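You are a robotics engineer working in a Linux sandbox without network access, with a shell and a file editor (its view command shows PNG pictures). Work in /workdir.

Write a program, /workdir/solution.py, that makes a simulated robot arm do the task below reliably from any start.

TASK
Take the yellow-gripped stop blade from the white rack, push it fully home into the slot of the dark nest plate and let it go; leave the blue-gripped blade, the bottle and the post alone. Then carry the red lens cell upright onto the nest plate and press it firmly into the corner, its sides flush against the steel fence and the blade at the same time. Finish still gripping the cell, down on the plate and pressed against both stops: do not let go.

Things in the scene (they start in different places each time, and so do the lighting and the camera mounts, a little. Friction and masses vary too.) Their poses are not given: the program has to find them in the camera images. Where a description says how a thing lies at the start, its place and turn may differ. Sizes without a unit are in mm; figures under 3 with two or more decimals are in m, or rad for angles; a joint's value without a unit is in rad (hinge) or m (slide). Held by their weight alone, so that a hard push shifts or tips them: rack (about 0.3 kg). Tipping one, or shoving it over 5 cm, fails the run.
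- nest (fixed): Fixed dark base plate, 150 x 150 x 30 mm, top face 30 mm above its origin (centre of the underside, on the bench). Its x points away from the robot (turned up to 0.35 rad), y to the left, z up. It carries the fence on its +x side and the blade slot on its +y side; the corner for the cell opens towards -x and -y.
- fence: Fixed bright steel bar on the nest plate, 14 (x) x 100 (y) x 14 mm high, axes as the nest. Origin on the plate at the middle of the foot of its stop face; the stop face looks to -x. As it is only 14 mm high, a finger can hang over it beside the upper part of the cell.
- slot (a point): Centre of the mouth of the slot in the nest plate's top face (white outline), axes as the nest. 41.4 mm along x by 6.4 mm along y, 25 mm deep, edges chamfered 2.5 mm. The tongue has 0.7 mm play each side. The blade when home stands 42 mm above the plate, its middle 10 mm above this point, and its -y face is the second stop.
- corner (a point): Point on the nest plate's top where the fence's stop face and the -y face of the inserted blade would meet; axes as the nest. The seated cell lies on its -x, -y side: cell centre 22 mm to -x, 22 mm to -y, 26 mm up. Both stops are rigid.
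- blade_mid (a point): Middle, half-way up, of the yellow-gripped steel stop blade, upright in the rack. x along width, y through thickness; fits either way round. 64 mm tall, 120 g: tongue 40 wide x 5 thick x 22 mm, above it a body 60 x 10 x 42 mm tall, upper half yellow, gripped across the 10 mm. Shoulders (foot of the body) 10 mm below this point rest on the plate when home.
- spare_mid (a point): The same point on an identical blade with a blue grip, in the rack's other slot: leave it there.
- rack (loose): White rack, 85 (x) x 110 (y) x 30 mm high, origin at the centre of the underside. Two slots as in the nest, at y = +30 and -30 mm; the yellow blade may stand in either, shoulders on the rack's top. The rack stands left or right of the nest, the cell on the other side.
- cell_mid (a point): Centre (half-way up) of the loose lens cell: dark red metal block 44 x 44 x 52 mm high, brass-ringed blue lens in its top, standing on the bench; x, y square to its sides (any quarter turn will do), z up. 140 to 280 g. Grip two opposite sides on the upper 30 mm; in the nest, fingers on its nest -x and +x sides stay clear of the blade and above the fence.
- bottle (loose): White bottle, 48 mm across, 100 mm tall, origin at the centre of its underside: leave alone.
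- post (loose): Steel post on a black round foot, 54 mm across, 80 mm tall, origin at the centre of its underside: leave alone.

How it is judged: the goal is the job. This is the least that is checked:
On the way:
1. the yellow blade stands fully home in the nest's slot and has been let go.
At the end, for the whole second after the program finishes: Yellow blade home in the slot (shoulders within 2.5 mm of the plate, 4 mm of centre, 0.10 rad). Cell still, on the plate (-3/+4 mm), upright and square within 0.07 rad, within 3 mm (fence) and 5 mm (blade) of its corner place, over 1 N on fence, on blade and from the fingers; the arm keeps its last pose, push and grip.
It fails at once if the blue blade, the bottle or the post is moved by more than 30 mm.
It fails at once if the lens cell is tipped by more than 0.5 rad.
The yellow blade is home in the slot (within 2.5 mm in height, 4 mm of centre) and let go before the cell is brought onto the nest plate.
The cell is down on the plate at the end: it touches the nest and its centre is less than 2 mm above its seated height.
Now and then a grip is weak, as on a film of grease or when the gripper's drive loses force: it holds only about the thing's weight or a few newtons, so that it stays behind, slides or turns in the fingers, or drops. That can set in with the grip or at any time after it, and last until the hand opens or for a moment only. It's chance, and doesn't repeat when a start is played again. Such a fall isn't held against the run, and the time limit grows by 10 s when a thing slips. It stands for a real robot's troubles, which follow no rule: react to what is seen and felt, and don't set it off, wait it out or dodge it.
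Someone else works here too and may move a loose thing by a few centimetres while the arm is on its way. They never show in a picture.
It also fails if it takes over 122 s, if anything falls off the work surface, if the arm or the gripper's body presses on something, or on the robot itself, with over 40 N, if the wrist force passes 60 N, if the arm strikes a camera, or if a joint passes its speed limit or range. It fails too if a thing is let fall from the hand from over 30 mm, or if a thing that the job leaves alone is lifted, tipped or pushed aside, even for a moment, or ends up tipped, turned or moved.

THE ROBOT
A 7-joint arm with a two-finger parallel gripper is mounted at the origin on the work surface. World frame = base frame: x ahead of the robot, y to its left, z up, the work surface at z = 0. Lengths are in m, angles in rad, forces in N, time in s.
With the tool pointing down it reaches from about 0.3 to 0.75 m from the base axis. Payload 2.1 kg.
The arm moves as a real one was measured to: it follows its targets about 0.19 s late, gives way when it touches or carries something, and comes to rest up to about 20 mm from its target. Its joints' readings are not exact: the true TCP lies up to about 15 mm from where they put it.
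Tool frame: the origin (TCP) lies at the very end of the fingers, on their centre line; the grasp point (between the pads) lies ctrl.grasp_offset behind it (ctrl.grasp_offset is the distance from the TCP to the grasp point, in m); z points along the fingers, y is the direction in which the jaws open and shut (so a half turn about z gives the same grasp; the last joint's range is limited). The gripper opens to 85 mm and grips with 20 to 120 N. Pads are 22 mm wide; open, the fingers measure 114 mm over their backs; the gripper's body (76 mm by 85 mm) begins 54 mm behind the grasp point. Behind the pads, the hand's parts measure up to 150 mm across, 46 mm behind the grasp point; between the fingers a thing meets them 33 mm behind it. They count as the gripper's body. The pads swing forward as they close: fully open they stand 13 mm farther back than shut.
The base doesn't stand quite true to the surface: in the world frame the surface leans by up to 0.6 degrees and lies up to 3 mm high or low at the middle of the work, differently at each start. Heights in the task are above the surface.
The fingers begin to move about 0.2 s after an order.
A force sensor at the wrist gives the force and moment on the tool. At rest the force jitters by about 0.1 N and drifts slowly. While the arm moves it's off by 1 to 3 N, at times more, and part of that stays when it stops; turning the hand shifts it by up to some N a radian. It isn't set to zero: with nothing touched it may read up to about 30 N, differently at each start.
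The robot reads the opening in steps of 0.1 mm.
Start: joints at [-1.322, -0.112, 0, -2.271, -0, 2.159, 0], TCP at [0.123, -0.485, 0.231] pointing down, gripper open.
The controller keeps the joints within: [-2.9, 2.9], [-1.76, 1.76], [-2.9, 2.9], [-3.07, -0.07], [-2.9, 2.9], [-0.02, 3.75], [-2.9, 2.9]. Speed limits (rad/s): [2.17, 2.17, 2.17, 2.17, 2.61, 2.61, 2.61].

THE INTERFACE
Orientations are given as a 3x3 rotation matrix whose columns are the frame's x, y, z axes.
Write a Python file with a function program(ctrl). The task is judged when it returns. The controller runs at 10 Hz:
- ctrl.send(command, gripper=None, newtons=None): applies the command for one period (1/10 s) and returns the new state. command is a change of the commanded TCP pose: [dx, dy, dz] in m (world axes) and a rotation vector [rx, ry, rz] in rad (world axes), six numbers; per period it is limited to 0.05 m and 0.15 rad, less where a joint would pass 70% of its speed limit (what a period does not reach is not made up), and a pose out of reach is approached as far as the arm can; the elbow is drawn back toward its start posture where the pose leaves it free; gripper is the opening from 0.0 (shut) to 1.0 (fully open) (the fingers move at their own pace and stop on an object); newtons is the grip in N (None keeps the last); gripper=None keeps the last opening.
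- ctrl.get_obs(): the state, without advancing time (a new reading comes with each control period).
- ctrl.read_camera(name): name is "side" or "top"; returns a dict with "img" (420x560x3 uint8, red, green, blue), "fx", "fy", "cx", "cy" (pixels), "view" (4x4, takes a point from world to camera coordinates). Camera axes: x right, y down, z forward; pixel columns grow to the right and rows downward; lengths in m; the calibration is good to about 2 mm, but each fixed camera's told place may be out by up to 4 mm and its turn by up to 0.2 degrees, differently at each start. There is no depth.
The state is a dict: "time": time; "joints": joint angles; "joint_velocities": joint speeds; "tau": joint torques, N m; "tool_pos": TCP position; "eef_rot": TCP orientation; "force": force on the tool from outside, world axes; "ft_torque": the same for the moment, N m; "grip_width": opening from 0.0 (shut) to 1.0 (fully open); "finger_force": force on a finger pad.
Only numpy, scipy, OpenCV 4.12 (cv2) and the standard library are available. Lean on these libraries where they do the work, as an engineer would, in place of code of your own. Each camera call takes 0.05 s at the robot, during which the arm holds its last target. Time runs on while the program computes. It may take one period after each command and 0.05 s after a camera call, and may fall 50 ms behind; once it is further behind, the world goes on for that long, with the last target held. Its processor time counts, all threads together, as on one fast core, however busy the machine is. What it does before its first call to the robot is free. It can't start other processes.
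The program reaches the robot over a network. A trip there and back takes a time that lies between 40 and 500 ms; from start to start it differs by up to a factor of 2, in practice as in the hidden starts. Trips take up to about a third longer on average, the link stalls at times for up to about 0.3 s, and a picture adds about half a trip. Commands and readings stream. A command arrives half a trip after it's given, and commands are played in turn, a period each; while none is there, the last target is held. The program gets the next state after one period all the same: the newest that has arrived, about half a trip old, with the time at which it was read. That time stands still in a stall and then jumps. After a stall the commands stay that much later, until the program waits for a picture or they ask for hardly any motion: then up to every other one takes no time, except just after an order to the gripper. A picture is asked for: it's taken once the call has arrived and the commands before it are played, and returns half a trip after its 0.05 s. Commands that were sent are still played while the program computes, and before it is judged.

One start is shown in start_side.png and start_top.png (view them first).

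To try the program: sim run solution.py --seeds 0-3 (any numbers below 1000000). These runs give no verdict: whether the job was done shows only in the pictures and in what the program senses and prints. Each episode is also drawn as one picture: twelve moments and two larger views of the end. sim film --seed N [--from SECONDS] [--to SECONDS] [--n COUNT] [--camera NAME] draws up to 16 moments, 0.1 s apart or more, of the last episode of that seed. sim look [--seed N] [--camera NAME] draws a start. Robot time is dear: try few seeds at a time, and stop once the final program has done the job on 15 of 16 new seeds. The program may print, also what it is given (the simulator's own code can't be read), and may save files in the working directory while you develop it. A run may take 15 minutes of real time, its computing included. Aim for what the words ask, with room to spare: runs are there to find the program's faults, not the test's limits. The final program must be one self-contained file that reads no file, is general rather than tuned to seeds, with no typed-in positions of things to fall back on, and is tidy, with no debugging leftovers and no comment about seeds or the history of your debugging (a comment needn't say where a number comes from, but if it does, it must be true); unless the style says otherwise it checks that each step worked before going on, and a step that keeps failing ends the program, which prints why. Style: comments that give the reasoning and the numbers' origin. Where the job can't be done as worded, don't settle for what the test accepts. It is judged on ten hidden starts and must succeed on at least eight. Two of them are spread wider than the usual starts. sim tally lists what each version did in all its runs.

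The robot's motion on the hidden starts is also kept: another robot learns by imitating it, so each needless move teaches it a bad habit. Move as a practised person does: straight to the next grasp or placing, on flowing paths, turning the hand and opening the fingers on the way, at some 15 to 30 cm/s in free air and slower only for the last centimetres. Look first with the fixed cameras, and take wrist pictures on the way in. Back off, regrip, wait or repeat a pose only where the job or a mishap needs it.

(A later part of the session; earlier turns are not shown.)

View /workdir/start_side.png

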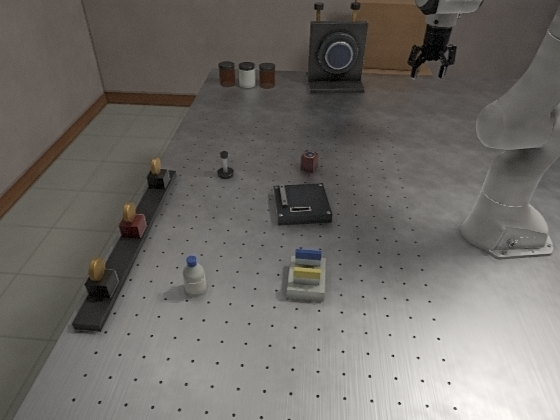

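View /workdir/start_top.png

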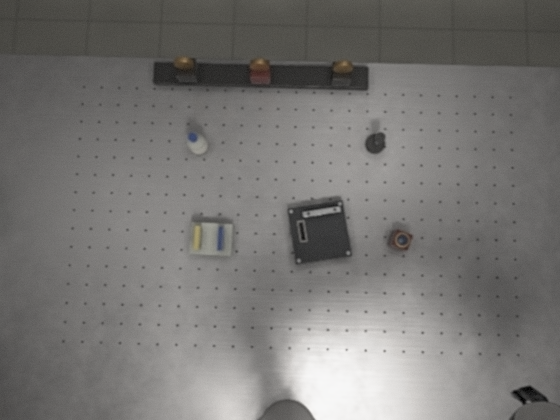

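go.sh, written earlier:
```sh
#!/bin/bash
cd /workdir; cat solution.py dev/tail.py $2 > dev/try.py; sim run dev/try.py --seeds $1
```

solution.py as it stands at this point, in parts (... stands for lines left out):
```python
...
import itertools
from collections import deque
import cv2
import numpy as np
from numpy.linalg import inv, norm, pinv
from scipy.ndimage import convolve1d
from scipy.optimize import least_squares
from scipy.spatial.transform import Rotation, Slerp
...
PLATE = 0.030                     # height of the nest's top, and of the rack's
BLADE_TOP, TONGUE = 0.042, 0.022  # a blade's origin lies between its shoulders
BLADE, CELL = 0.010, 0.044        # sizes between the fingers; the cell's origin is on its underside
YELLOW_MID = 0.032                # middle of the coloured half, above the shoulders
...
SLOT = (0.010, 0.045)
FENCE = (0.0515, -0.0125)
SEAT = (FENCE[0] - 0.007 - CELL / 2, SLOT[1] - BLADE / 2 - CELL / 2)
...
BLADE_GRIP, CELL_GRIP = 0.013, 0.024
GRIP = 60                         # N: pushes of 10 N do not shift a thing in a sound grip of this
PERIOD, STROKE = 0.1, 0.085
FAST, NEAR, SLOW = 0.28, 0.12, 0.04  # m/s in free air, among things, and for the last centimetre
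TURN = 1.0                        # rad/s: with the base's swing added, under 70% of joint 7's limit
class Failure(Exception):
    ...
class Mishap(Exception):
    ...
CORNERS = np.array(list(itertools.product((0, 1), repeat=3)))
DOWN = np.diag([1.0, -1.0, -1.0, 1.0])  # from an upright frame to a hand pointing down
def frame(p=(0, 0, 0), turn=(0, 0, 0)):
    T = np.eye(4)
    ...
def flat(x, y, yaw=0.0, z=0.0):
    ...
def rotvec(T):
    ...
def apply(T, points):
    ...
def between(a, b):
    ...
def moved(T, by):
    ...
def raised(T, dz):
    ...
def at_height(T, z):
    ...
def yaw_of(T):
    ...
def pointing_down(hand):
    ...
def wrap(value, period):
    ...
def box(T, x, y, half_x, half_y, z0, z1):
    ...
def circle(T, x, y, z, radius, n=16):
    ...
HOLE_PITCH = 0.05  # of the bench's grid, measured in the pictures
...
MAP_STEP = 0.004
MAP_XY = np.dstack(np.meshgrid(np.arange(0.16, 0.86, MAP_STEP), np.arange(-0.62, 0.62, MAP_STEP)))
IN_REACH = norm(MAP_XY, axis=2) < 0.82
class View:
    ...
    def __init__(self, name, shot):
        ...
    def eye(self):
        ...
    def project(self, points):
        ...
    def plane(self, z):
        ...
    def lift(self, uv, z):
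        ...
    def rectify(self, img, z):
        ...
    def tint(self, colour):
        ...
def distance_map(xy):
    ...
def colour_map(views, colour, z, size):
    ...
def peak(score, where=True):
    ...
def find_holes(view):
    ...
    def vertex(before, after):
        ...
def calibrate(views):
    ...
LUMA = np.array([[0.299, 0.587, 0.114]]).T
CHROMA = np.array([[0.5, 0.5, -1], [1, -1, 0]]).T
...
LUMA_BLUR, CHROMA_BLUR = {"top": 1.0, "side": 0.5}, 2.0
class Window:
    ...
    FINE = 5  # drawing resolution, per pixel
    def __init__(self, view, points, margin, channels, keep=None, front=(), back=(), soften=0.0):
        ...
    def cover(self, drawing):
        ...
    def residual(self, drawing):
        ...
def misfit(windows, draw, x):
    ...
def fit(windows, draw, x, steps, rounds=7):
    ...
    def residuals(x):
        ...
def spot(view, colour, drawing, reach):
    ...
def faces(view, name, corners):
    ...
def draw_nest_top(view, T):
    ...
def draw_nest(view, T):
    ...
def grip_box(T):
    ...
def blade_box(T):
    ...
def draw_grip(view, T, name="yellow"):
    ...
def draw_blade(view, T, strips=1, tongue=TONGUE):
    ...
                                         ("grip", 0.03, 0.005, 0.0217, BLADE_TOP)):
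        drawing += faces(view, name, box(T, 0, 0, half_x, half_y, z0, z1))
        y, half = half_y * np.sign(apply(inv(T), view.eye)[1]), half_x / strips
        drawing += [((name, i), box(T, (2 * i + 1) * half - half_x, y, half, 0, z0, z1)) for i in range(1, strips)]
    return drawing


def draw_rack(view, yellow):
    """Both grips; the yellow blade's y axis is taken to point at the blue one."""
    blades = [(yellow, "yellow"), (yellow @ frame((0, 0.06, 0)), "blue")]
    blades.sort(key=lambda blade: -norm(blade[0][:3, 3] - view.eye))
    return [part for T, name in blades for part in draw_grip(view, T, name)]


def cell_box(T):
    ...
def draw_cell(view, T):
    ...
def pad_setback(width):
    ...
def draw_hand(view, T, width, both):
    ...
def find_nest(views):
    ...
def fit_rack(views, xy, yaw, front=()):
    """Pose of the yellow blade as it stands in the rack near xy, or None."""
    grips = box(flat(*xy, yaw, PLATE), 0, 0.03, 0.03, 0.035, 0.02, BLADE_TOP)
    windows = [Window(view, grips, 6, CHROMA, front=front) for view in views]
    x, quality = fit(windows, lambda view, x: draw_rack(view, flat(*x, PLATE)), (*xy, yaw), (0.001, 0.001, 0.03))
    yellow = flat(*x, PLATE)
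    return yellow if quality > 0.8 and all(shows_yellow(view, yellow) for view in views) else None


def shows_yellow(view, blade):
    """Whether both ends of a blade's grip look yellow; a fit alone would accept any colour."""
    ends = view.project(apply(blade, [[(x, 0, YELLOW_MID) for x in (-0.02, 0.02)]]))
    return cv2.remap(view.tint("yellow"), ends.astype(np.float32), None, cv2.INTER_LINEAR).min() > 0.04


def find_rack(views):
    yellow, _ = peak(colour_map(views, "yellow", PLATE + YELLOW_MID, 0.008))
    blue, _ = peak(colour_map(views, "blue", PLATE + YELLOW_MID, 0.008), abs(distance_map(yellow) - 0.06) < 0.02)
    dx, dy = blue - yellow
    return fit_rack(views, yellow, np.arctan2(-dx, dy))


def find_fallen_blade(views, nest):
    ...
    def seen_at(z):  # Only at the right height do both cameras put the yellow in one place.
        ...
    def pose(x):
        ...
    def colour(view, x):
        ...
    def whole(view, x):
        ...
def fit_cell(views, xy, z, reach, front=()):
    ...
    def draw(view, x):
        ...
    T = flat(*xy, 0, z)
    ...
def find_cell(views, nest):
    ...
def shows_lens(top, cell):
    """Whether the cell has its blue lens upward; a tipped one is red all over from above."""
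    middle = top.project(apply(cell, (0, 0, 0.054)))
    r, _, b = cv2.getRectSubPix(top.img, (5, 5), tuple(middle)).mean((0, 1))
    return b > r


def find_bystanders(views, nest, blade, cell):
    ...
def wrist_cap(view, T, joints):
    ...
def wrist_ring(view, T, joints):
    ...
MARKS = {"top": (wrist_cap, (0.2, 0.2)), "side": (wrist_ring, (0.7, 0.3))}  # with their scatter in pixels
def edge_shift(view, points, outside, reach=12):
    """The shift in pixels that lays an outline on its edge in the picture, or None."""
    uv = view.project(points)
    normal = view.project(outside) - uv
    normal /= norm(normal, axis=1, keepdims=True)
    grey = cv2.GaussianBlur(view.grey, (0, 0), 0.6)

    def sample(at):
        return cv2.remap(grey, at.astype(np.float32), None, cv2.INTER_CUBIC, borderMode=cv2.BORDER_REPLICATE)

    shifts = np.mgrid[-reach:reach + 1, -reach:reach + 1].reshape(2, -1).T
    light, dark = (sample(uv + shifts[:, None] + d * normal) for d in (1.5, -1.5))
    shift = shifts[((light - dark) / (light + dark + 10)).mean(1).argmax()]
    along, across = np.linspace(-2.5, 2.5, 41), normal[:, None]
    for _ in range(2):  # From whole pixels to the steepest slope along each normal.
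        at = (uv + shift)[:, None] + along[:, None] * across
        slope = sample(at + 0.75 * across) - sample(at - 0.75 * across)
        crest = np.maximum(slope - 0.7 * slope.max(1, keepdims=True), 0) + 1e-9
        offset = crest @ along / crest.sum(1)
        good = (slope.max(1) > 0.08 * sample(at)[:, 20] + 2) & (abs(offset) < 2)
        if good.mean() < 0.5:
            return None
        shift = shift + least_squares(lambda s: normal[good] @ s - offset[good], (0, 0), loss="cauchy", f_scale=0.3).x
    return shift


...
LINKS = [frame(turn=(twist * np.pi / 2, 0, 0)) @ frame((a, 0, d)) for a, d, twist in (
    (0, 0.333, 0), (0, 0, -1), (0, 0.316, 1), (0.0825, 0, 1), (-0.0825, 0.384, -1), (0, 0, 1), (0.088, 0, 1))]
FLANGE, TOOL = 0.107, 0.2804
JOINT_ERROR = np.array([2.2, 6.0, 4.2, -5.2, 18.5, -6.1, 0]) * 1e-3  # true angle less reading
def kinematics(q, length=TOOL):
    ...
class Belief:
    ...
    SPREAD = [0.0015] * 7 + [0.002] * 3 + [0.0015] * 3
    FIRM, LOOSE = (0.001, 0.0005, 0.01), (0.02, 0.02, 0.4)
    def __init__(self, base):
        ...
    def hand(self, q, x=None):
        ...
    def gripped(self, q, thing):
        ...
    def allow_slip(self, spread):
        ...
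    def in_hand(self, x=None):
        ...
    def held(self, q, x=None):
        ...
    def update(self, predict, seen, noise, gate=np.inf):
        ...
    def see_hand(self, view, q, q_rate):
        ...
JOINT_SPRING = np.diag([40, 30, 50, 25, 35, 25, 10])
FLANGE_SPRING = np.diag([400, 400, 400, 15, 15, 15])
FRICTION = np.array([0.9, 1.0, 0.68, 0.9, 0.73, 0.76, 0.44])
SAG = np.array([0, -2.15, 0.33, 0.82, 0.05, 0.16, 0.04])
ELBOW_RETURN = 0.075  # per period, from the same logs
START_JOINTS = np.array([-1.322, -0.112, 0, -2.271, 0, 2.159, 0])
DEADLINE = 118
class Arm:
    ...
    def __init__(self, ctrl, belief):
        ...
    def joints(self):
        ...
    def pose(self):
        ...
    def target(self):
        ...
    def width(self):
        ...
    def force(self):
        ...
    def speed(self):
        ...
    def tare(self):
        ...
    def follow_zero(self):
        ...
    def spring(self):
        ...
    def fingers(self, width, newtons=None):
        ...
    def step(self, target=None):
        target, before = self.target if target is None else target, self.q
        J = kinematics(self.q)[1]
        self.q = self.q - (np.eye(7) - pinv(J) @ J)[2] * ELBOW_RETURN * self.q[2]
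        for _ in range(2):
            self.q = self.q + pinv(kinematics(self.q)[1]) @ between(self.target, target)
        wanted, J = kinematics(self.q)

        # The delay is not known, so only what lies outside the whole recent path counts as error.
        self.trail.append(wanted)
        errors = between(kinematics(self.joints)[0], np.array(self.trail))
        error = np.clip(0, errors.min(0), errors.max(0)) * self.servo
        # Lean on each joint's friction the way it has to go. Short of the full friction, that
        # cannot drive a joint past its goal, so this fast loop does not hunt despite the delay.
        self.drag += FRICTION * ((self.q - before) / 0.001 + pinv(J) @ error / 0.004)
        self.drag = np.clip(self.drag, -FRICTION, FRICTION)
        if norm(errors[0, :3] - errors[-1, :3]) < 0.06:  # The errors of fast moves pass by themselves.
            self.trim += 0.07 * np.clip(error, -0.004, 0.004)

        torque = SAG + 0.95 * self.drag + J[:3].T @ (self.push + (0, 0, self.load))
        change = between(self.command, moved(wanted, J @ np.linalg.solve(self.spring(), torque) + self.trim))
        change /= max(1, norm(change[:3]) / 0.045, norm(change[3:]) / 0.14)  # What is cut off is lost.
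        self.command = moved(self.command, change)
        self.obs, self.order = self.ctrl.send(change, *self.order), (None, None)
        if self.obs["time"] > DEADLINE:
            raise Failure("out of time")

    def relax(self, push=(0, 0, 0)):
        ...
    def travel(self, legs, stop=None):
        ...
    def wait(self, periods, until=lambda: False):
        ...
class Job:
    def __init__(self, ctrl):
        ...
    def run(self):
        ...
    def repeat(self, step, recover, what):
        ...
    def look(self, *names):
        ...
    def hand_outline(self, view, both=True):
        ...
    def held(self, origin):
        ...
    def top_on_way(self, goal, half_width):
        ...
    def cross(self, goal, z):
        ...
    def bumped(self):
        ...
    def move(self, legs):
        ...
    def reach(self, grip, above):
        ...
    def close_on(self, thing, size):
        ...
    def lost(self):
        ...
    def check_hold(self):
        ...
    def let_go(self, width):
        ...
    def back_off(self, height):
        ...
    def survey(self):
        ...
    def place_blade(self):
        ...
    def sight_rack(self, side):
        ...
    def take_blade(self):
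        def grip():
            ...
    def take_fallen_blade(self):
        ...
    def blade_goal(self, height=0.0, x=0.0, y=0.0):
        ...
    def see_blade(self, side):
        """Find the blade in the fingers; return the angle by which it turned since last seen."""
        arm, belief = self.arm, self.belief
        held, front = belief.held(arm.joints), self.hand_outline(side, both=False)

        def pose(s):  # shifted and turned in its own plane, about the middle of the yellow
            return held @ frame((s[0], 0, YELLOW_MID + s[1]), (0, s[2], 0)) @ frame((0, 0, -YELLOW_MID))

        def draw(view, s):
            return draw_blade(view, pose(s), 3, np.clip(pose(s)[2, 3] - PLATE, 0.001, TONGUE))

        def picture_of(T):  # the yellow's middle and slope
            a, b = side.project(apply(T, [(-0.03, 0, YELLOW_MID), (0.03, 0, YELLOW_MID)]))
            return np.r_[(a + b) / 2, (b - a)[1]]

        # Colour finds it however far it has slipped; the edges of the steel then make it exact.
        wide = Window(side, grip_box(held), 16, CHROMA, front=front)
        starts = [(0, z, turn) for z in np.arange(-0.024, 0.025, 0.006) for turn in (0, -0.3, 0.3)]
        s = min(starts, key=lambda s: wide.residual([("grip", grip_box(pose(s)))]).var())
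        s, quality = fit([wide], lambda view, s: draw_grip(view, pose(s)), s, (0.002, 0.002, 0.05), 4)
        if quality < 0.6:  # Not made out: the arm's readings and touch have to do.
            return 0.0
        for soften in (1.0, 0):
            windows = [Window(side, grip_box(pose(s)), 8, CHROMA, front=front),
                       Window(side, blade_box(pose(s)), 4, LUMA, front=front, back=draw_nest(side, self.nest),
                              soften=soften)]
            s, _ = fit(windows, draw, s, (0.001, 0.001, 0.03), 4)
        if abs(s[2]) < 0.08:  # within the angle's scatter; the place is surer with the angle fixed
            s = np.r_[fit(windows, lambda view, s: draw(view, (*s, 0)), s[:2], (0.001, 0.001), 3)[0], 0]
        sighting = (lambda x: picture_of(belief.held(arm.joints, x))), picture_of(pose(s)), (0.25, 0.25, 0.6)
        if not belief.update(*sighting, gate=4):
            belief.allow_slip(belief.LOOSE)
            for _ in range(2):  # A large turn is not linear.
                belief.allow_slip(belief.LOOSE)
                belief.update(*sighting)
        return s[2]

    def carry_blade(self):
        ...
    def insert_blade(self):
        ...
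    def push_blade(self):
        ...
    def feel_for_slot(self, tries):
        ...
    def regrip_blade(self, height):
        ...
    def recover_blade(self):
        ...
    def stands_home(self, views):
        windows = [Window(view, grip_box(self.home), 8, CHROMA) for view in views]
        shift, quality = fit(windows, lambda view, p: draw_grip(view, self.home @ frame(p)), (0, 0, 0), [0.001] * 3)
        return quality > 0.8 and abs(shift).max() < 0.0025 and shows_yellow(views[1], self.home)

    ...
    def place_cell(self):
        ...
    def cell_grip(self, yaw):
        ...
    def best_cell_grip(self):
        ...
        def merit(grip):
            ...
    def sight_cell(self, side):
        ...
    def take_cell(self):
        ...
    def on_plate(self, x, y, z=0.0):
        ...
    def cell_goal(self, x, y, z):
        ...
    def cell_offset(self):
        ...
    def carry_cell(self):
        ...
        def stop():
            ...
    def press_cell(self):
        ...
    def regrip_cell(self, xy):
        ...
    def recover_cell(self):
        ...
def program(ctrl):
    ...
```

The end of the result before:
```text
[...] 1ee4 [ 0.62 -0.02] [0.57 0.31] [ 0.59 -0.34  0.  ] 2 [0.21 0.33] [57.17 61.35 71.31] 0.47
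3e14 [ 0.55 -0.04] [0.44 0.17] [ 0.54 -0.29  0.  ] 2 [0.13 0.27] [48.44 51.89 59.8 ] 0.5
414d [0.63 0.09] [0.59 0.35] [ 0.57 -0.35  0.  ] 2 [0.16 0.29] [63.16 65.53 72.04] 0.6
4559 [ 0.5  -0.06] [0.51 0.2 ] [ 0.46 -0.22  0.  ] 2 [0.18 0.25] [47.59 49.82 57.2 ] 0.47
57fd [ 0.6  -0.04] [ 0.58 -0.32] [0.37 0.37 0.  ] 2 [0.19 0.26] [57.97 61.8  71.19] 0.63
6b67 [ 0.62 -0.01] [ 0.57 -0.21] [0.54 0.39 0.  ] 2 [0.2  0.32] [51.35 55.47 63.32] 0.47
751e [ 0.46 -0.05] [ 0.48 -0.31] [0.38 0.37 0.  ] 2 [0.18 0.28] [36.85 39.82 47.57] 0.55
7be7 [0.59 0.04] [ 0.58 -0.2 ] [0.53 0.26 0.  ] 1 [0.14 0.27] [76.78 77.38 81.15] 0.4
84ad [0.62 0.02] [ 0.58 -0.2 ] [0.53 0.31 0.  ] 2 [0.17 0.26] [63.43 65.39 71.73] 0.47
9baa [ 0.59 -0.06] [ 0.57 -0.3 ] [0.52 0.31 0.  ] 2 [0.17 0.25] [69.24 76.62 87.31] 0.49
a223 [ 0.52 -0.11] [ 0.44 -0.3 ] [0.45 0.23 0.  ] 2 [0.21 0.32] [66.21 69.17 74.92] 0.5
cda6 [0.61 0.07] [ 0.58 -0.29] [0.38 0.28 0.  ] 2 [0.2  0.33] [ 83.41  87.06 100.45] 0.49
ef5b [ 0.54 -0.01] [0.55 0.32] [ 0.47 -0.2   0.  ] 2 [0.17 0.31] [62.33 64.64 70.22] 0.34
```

```bash
cd /workdir; python3 - <<'E'
s=open('solution.py').read()
def rep(a,b):
    global s
    assert a in s,a
    s=s.replace(a,b)
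def span(a,b,new):
    global s
    i=s.index(a);j=s.index(b,i);s=s[:i]+new+s[j:]
span("    return yellow if quality > 0.8 and all","def find_rack",'''    both = shows(views[-1], yellow, "yellow") and shows(views[-1], yellow @ TO_SPARE, "blue")
    return yellow if quality > 0.7 and both else None


def shows(view, blade, colour):
    """Whether some of a blade's grip has this colour; a fit alone would accept any."""
    along = view.project(apply(blade, [[(x, 0, YELLOW_MID) for x in np.linspace(-0.024, 0.024, 7)]]))
    return cv2.remap(view.tint(colour), along.astype(np.float32), None, cv2.INTER_LINEAR).max() > 0.08


''')
rep('''def draw_rack(view, yellow):
    """Both grips; the yellow blade's y axis is taken to point at the blue one."""
    blades = [(yellow, "yellow"), (yellow @ frame((0, 0.06, 0)), "blue")]''','''TO_SPARE = frame((0, 0.06, 0))  # In the rack, the yellow blade's y axis is taken to point at the blue one.


def draw_rack(view, yellow):
    blades = [(yellow, "yellow"), (yellow @ TO_SPARE, "blue")]''')
rep("shows_yellow(views[1], self.home)",'shows(views[1], self.home, "yellow")')
rep("return b > r\n","return b > 0.95 * r\n")
rep('''            belief.allow_slip(belief.LOOSE)
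            for _ in range(2):''','''            for _ in range(2):''')
open('solution.py','w').write(s)
E
dev/go.sh 9-14 | cut -c1-200
```

```text
seed 9: ran (28.49 s, 0.6 s of it while the program computed)
  peaks (forces smoothed over 0.04 s; joint_speed as a share of its limit): {'wrist_N': 13.83, 'joint_speed': 0.56}; upsets: ['cell was moved 22 mm at 17.4 s']
  printed:
      6.1 sight_rack [-0.5 -0.1 -6.1] F [-0.4 -0.6 -0.2] ff 0
      8.2 close_on [-0.  -1.  -1.5 -1.5  1.  -0.8] F [-0.  -0.5  0.6] ff 62
      11.9 see_blade [-1.5  2.  37.6] slip [-0.   0.1  0.1] F [ 0.1  0.7 -0.2] ff 62
      14.9 see_blade [-0.4 -0.4 -0.1] slip [-0.1  0.3  0.2] F [-1.4  0.2  7.9] ff 63
      18.5 sight_cell [-19.9 -11. ] F [ 0.4  0.8 -0.2] ff 0
      20.7 close_on [ 2.1 -0.3  1.8 -0.2 -0.1  1.6] F [ 0.4 -0.5  0. ] ff 64
      23.7 carry_cell [-7.  -5.7 -1.1] F [-1.   0.2  2.5] ff 64
      26.6 press_cell True [-0.6  0.5 -1.1] tilt [-5.5  4.1  0.7] F [-10.5  -9.    5.6] ff 64
    Done: the blade is home and the cell is held pressed into the corner.
    KEY 11b8fe4e
seed 10: ran (40.28 s, 0.97 s of it while the program computed)
  peaks (forces smoothed over 0.04 s; joint_speed as a share of its limit): {'wrist_N': 15.95, 'joint_speed': 0.47}
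  printed:
      4.8 sight_rack [ -1.2  -0.9 -27.8] F [-0.5 -0.6 -0.1] ff 0
      7.2 close_on [ 1.4  0.2  0.1  0.4 -1.2  0.3] F [ 0.   0.3 -1.1] ff 61
      7.4 WEAK True 12.3
    8.5 s, placing the blade: it slid out of the fingers
      10.5 sight_rack [-0.3 -1.6 -1.6] F [0.1 0.2 0.4] ff 0
      13.1 sight_rack [  0.   -0.7 -17.4] F [ 0.3 -0.1 -0.1] ff 0
      15.3 close_on [ 1.7 -0.6 -0.8  0.4 -1.6  1.6] F [ 0.2  0.1 -0.8] ff 60
      15.4 WEAK False 59.9
      19.1 see_blade [ 3.3 -1.  39.1] slip [ 1.4 -0.2 -2.7] F [-0.2 -0.8 -0.4] ff 60
      22.3 see_blade [ 0.3 -0.5 16.8] slip [ 1.8 -0.3 -3.5] F [-0.7 -0.4 13.2] ff 61
      24.8 feel_for_slot [-0.  -0.  -0.   0.3 -0.   0. ] F [2.4 1.4 0.6] ff 60
      26.3 see_blade [-0.6 -1.4 -0.6] slip [ 1.8 -0.2 -3.4] F [-0.5 -0.1  7.9] ff 61
      29.8 sight_cell [0.  0.4] F [-0.3 -0.6  0.1] ff 0
      32.1 close_on [ 0.5 -0.1  0.2  0.7  1.3  0.8] F [-0.   0.1 -2.1] ff 63
      35.4 carry_cell [-6.8 -6.4 -0.7] F [-1.7 -0.2  9.2] ff 65
      38.3 press_cell True [-0.4  3.5 -0.6] tilt [1.9 5.8 5.1] F [-10.7  -8.7   8.4] ff 65
    Done: the blade is home and the cell is held pressed into the corner.
    KEY a223b246
seed 11: ran (31.01 s, 0.94 s of it while the program computed)
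  peaks (forces smoothed over 0.04 s; joint_speed as a share of its limit): {'wrist_N': 13.33, 'joint_speed': 0.53}
  printed:
      6.1 sight_rack [-0.1  0.5  6.2] F [ 0.3 -0.4  0.2] ff 0
      8.0 close_on [ 0.1 -0.8 -1.5 -1.2  0.4 -0.4] F [ 0.1 -0.9 -0.4] ff 60
      11.5 see_blade [-0.8  0.2 38.1] slip [ 0.1  0.  -0.2] F [-0.1  0.1 -0.2] ff 60
      14.6 see_blade [ 0.4  0.  17.6] slip [ 0.2  0.  -0.3] F [-1.1 -0.5 11.3] ff 61
      16.6 feel_for_slot [ 0.1  0.1 -1.8 -0.5  1.8 -0.4] F [ 0.7  0.  -0. ] ff 60
      17.6 see_blade [-0.4 -1.5 -0.1] slip [ 0.1  0.  -0.3] F [-0.6  0.6  7.8] ff 61
      21.1 sight_cell [0.5 0.2] F [-0.6  0.7 -0.1] ff 0
      23.2 close_on [ 2.3 -0.4  1.6 -0.1 -3.1  0.1] F [-0.4  0.  -0.8] ff 63
      26.5 carry_cell [-6.3 -7.3 -1.6] F [-0.2 -0.4  3. ] ff 64
      29.3 press_cell True [ 1.6  2.9 -1.3] tilt [-1.6  1.4  0. ] F [-8.4 -9.3  5.1] ff 64
    Done: the blade is home and the cell is held pressed into the corner.
    KEY 1ee43b76
seed 12: ran (34.96 s, 1.01 s of it while the program computed)
  peaks (forces smoothed over 0.04 s; joint_speed as a share of its limit): {'wrist_N': 16.36, 'joint_speed': 0.27}
  printed:
      4.3 sight_rack [ 0.   0.9 12.7] F [-0.5  0.1 -0.2] ff 0
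      6.5 close_on [ 1.  -0.1 -0.1  0.4 -0.1  0.4] F [ 0.2  0.  -0.8] ff 60
      10.1 see_blade [ 1.4 -0.4 40.2] slip [ 0.2  0.2 -0.3] F [ 0.1 -0.4 -0.1] ff 60
      13.2 see_blade [ 0.3 -0.2 16.8] slip [ 0.5  0.  -0.8] F [-1.7 -0.6 12.9] ff 62
      15.8 feel_for_slot [-1.8 -0.6 -1.3  0.6  1.7 -1.1] F [1.1 1.1 0.2] ff 60
      17.1 see_blade [-0.4 -0.9 -0.6] slip [ 0.6 -0.  -1. ] F [-1.3 -0.6  6.6] ff 61
      20.7 sight_cell [-0.   0.2] F [ 0.1 -0.2 -0.9] ff 0
      22.7 close_on [ 0.9  0.7  0.7 -0.2  0.2 -0.6] F [-0.1 -0.3 -0.7] ff 63
      23.0 WEAK True 34.1
      26.2 carry_cell [-7.4 -7.1 -1.3] F [-0.7 -0.5  2.1] ff 32
      27.9 press_cell False [-2.3  9.9 -0.9] tilt [5.8 5.1 2.5] F [-2.7 -3.4  2.4] ff 33
    27.9 s: the cell shifted in the fingers, taking a new hold
      30.6 close_on [-1.9  0.5  1.4  0.6  4.7 -0.3] F [-0.9 -0.1 -1. ] ff 64
      30.8 WEAK False 64.1
      33.0 press_cell True [-1.5  2.5 -0.7] tilt [-0.1  5.8  0.2] F [-10.9  -9.3   5.3] ff 65
    Done: the blade is home and the cell is held pressed into the corner.
    KEY 751edb10
seed 13: ran (31.07 s, 0.85 s of it while the program computed)
  peaks (forces smoothed over 0.04 s; joint_speed as a share of its limit): {'wrist_N': 15.29, 'joint_speed': 0.53}; upsets: ['cell was moved 32 mm at 9.0 s']
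  printed:
      4.7 sight_rack [ 0.1 -0.1 36.1] F [-0.1 -0.6  0.2] ff 0
      6.9 close_on [ 0.6 -0.  -0.3 -0.3 -0.1  0.3] F [-0.4 -0.4 -1.3] ff 60
      10.6 see_blade [ 1.3 -0.1 39.6] slip [ 0.2 -0.1 -0.4] F [ 0.2 -0.4 -0.2] ff 60
      13.8 see_blade [-0.4 -0.5 17. ] slip [ 0.2 -0.2 -0.5] F [-1.5 -0.8 12.3] ff 62
      16.3 feel_for_slot [-0.   0.  -0.1  0.  -0.4 -0. ] F [1.3 1.2 0.3] ff 60
      17.5 see_blade [-0.5 -1.7 -0.4] slip [ 0.  -0.1 -0.1] F [0.6 1.  5.7] ff 61
      20.6 sight_cell [-17.7 -26.6] F [ 0.6 -0.3 -0.3] ff 0
      23.3 close_on [ 1.5  0.4  0.8  1.8 -2.3 -0.5] F [-0.2 -0.1 -0.5] ff 64
      26.1 carry_cell [-7.9 -7.6 -0.2] F [-4.1 -0.5  7.2] ff 65
      29.0 press_cell True [-0.5  2.3  0.1] tilt [0.7 3.8 1.1] F [-10.1 -10.2   6.8] ff 65
    Done: the blade is home and the cell is held pressed into the corner.
    KEY 7be7464e
seed 14: ran (30.02 s, 0.87 s of it while the program computed)
  peaks (forces smoothed over 0.04 s; joint_speed as a share of its limit): {'wrist_N': 13.8, 'joint_speed': 0.45}
  printed:
      6.5 sight_rack [0.6 0.6 1.7] F [-0.2 -0.3  0.2] ff 0
      8.7 close_on [ 0.2 -1.1 -1.5 -2.  -0.2 -0.6] F [ 0.7  0.1 -0.3] ff 60
      12.1 see_blade [ 1.3  1.4 39. ] slip [ 1.6 -0.  -2.7] F [-0.2  0.4 -0.7] ff 60
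      15.2 see_blade [-0.6  0.2 -0.4] slip [ 1.8 -0.  -3.2] F [-2.1 -0.6  8.1] ff 61
      19.2 sight_cell [-0.  -1.3] F [ 0.2  0.3 -0. ] ff 0
      21.5 close_on [ 0.9 -0.   2.4  0.1 -1.5  1.3] F [ 0.5 -0.7 -0.5] ff 63
      25.3 carry_cell [-6.7 -7.  -1.7] F [-0.2  0.2  1.9] ff 64
      28.1 press_cell True [-0.6  2.  -1.5] tilt [-3.4  3.1  0.7] F [-10.3  -8.8   5.4] ff 64
    Done: the blade is home and the cell is held pressed into the corner.
    KEY 414d1618
seed 9 drawn, picture: /workdir/pics/film_36_9.png
seed 10 drawn, picture: /workdir/pics/film_36_10.png
seed 11 drawn, picture: /workdir/pics/film_36_11.png
seed 12 drawn, picture: /workdir/pics/film_36_12.png
seed 13 drawn, picture: /workdir/pics/film_36_13.png
seed 14 drawn, picture: /workdir/pics/film_36_14.png
6 run
```

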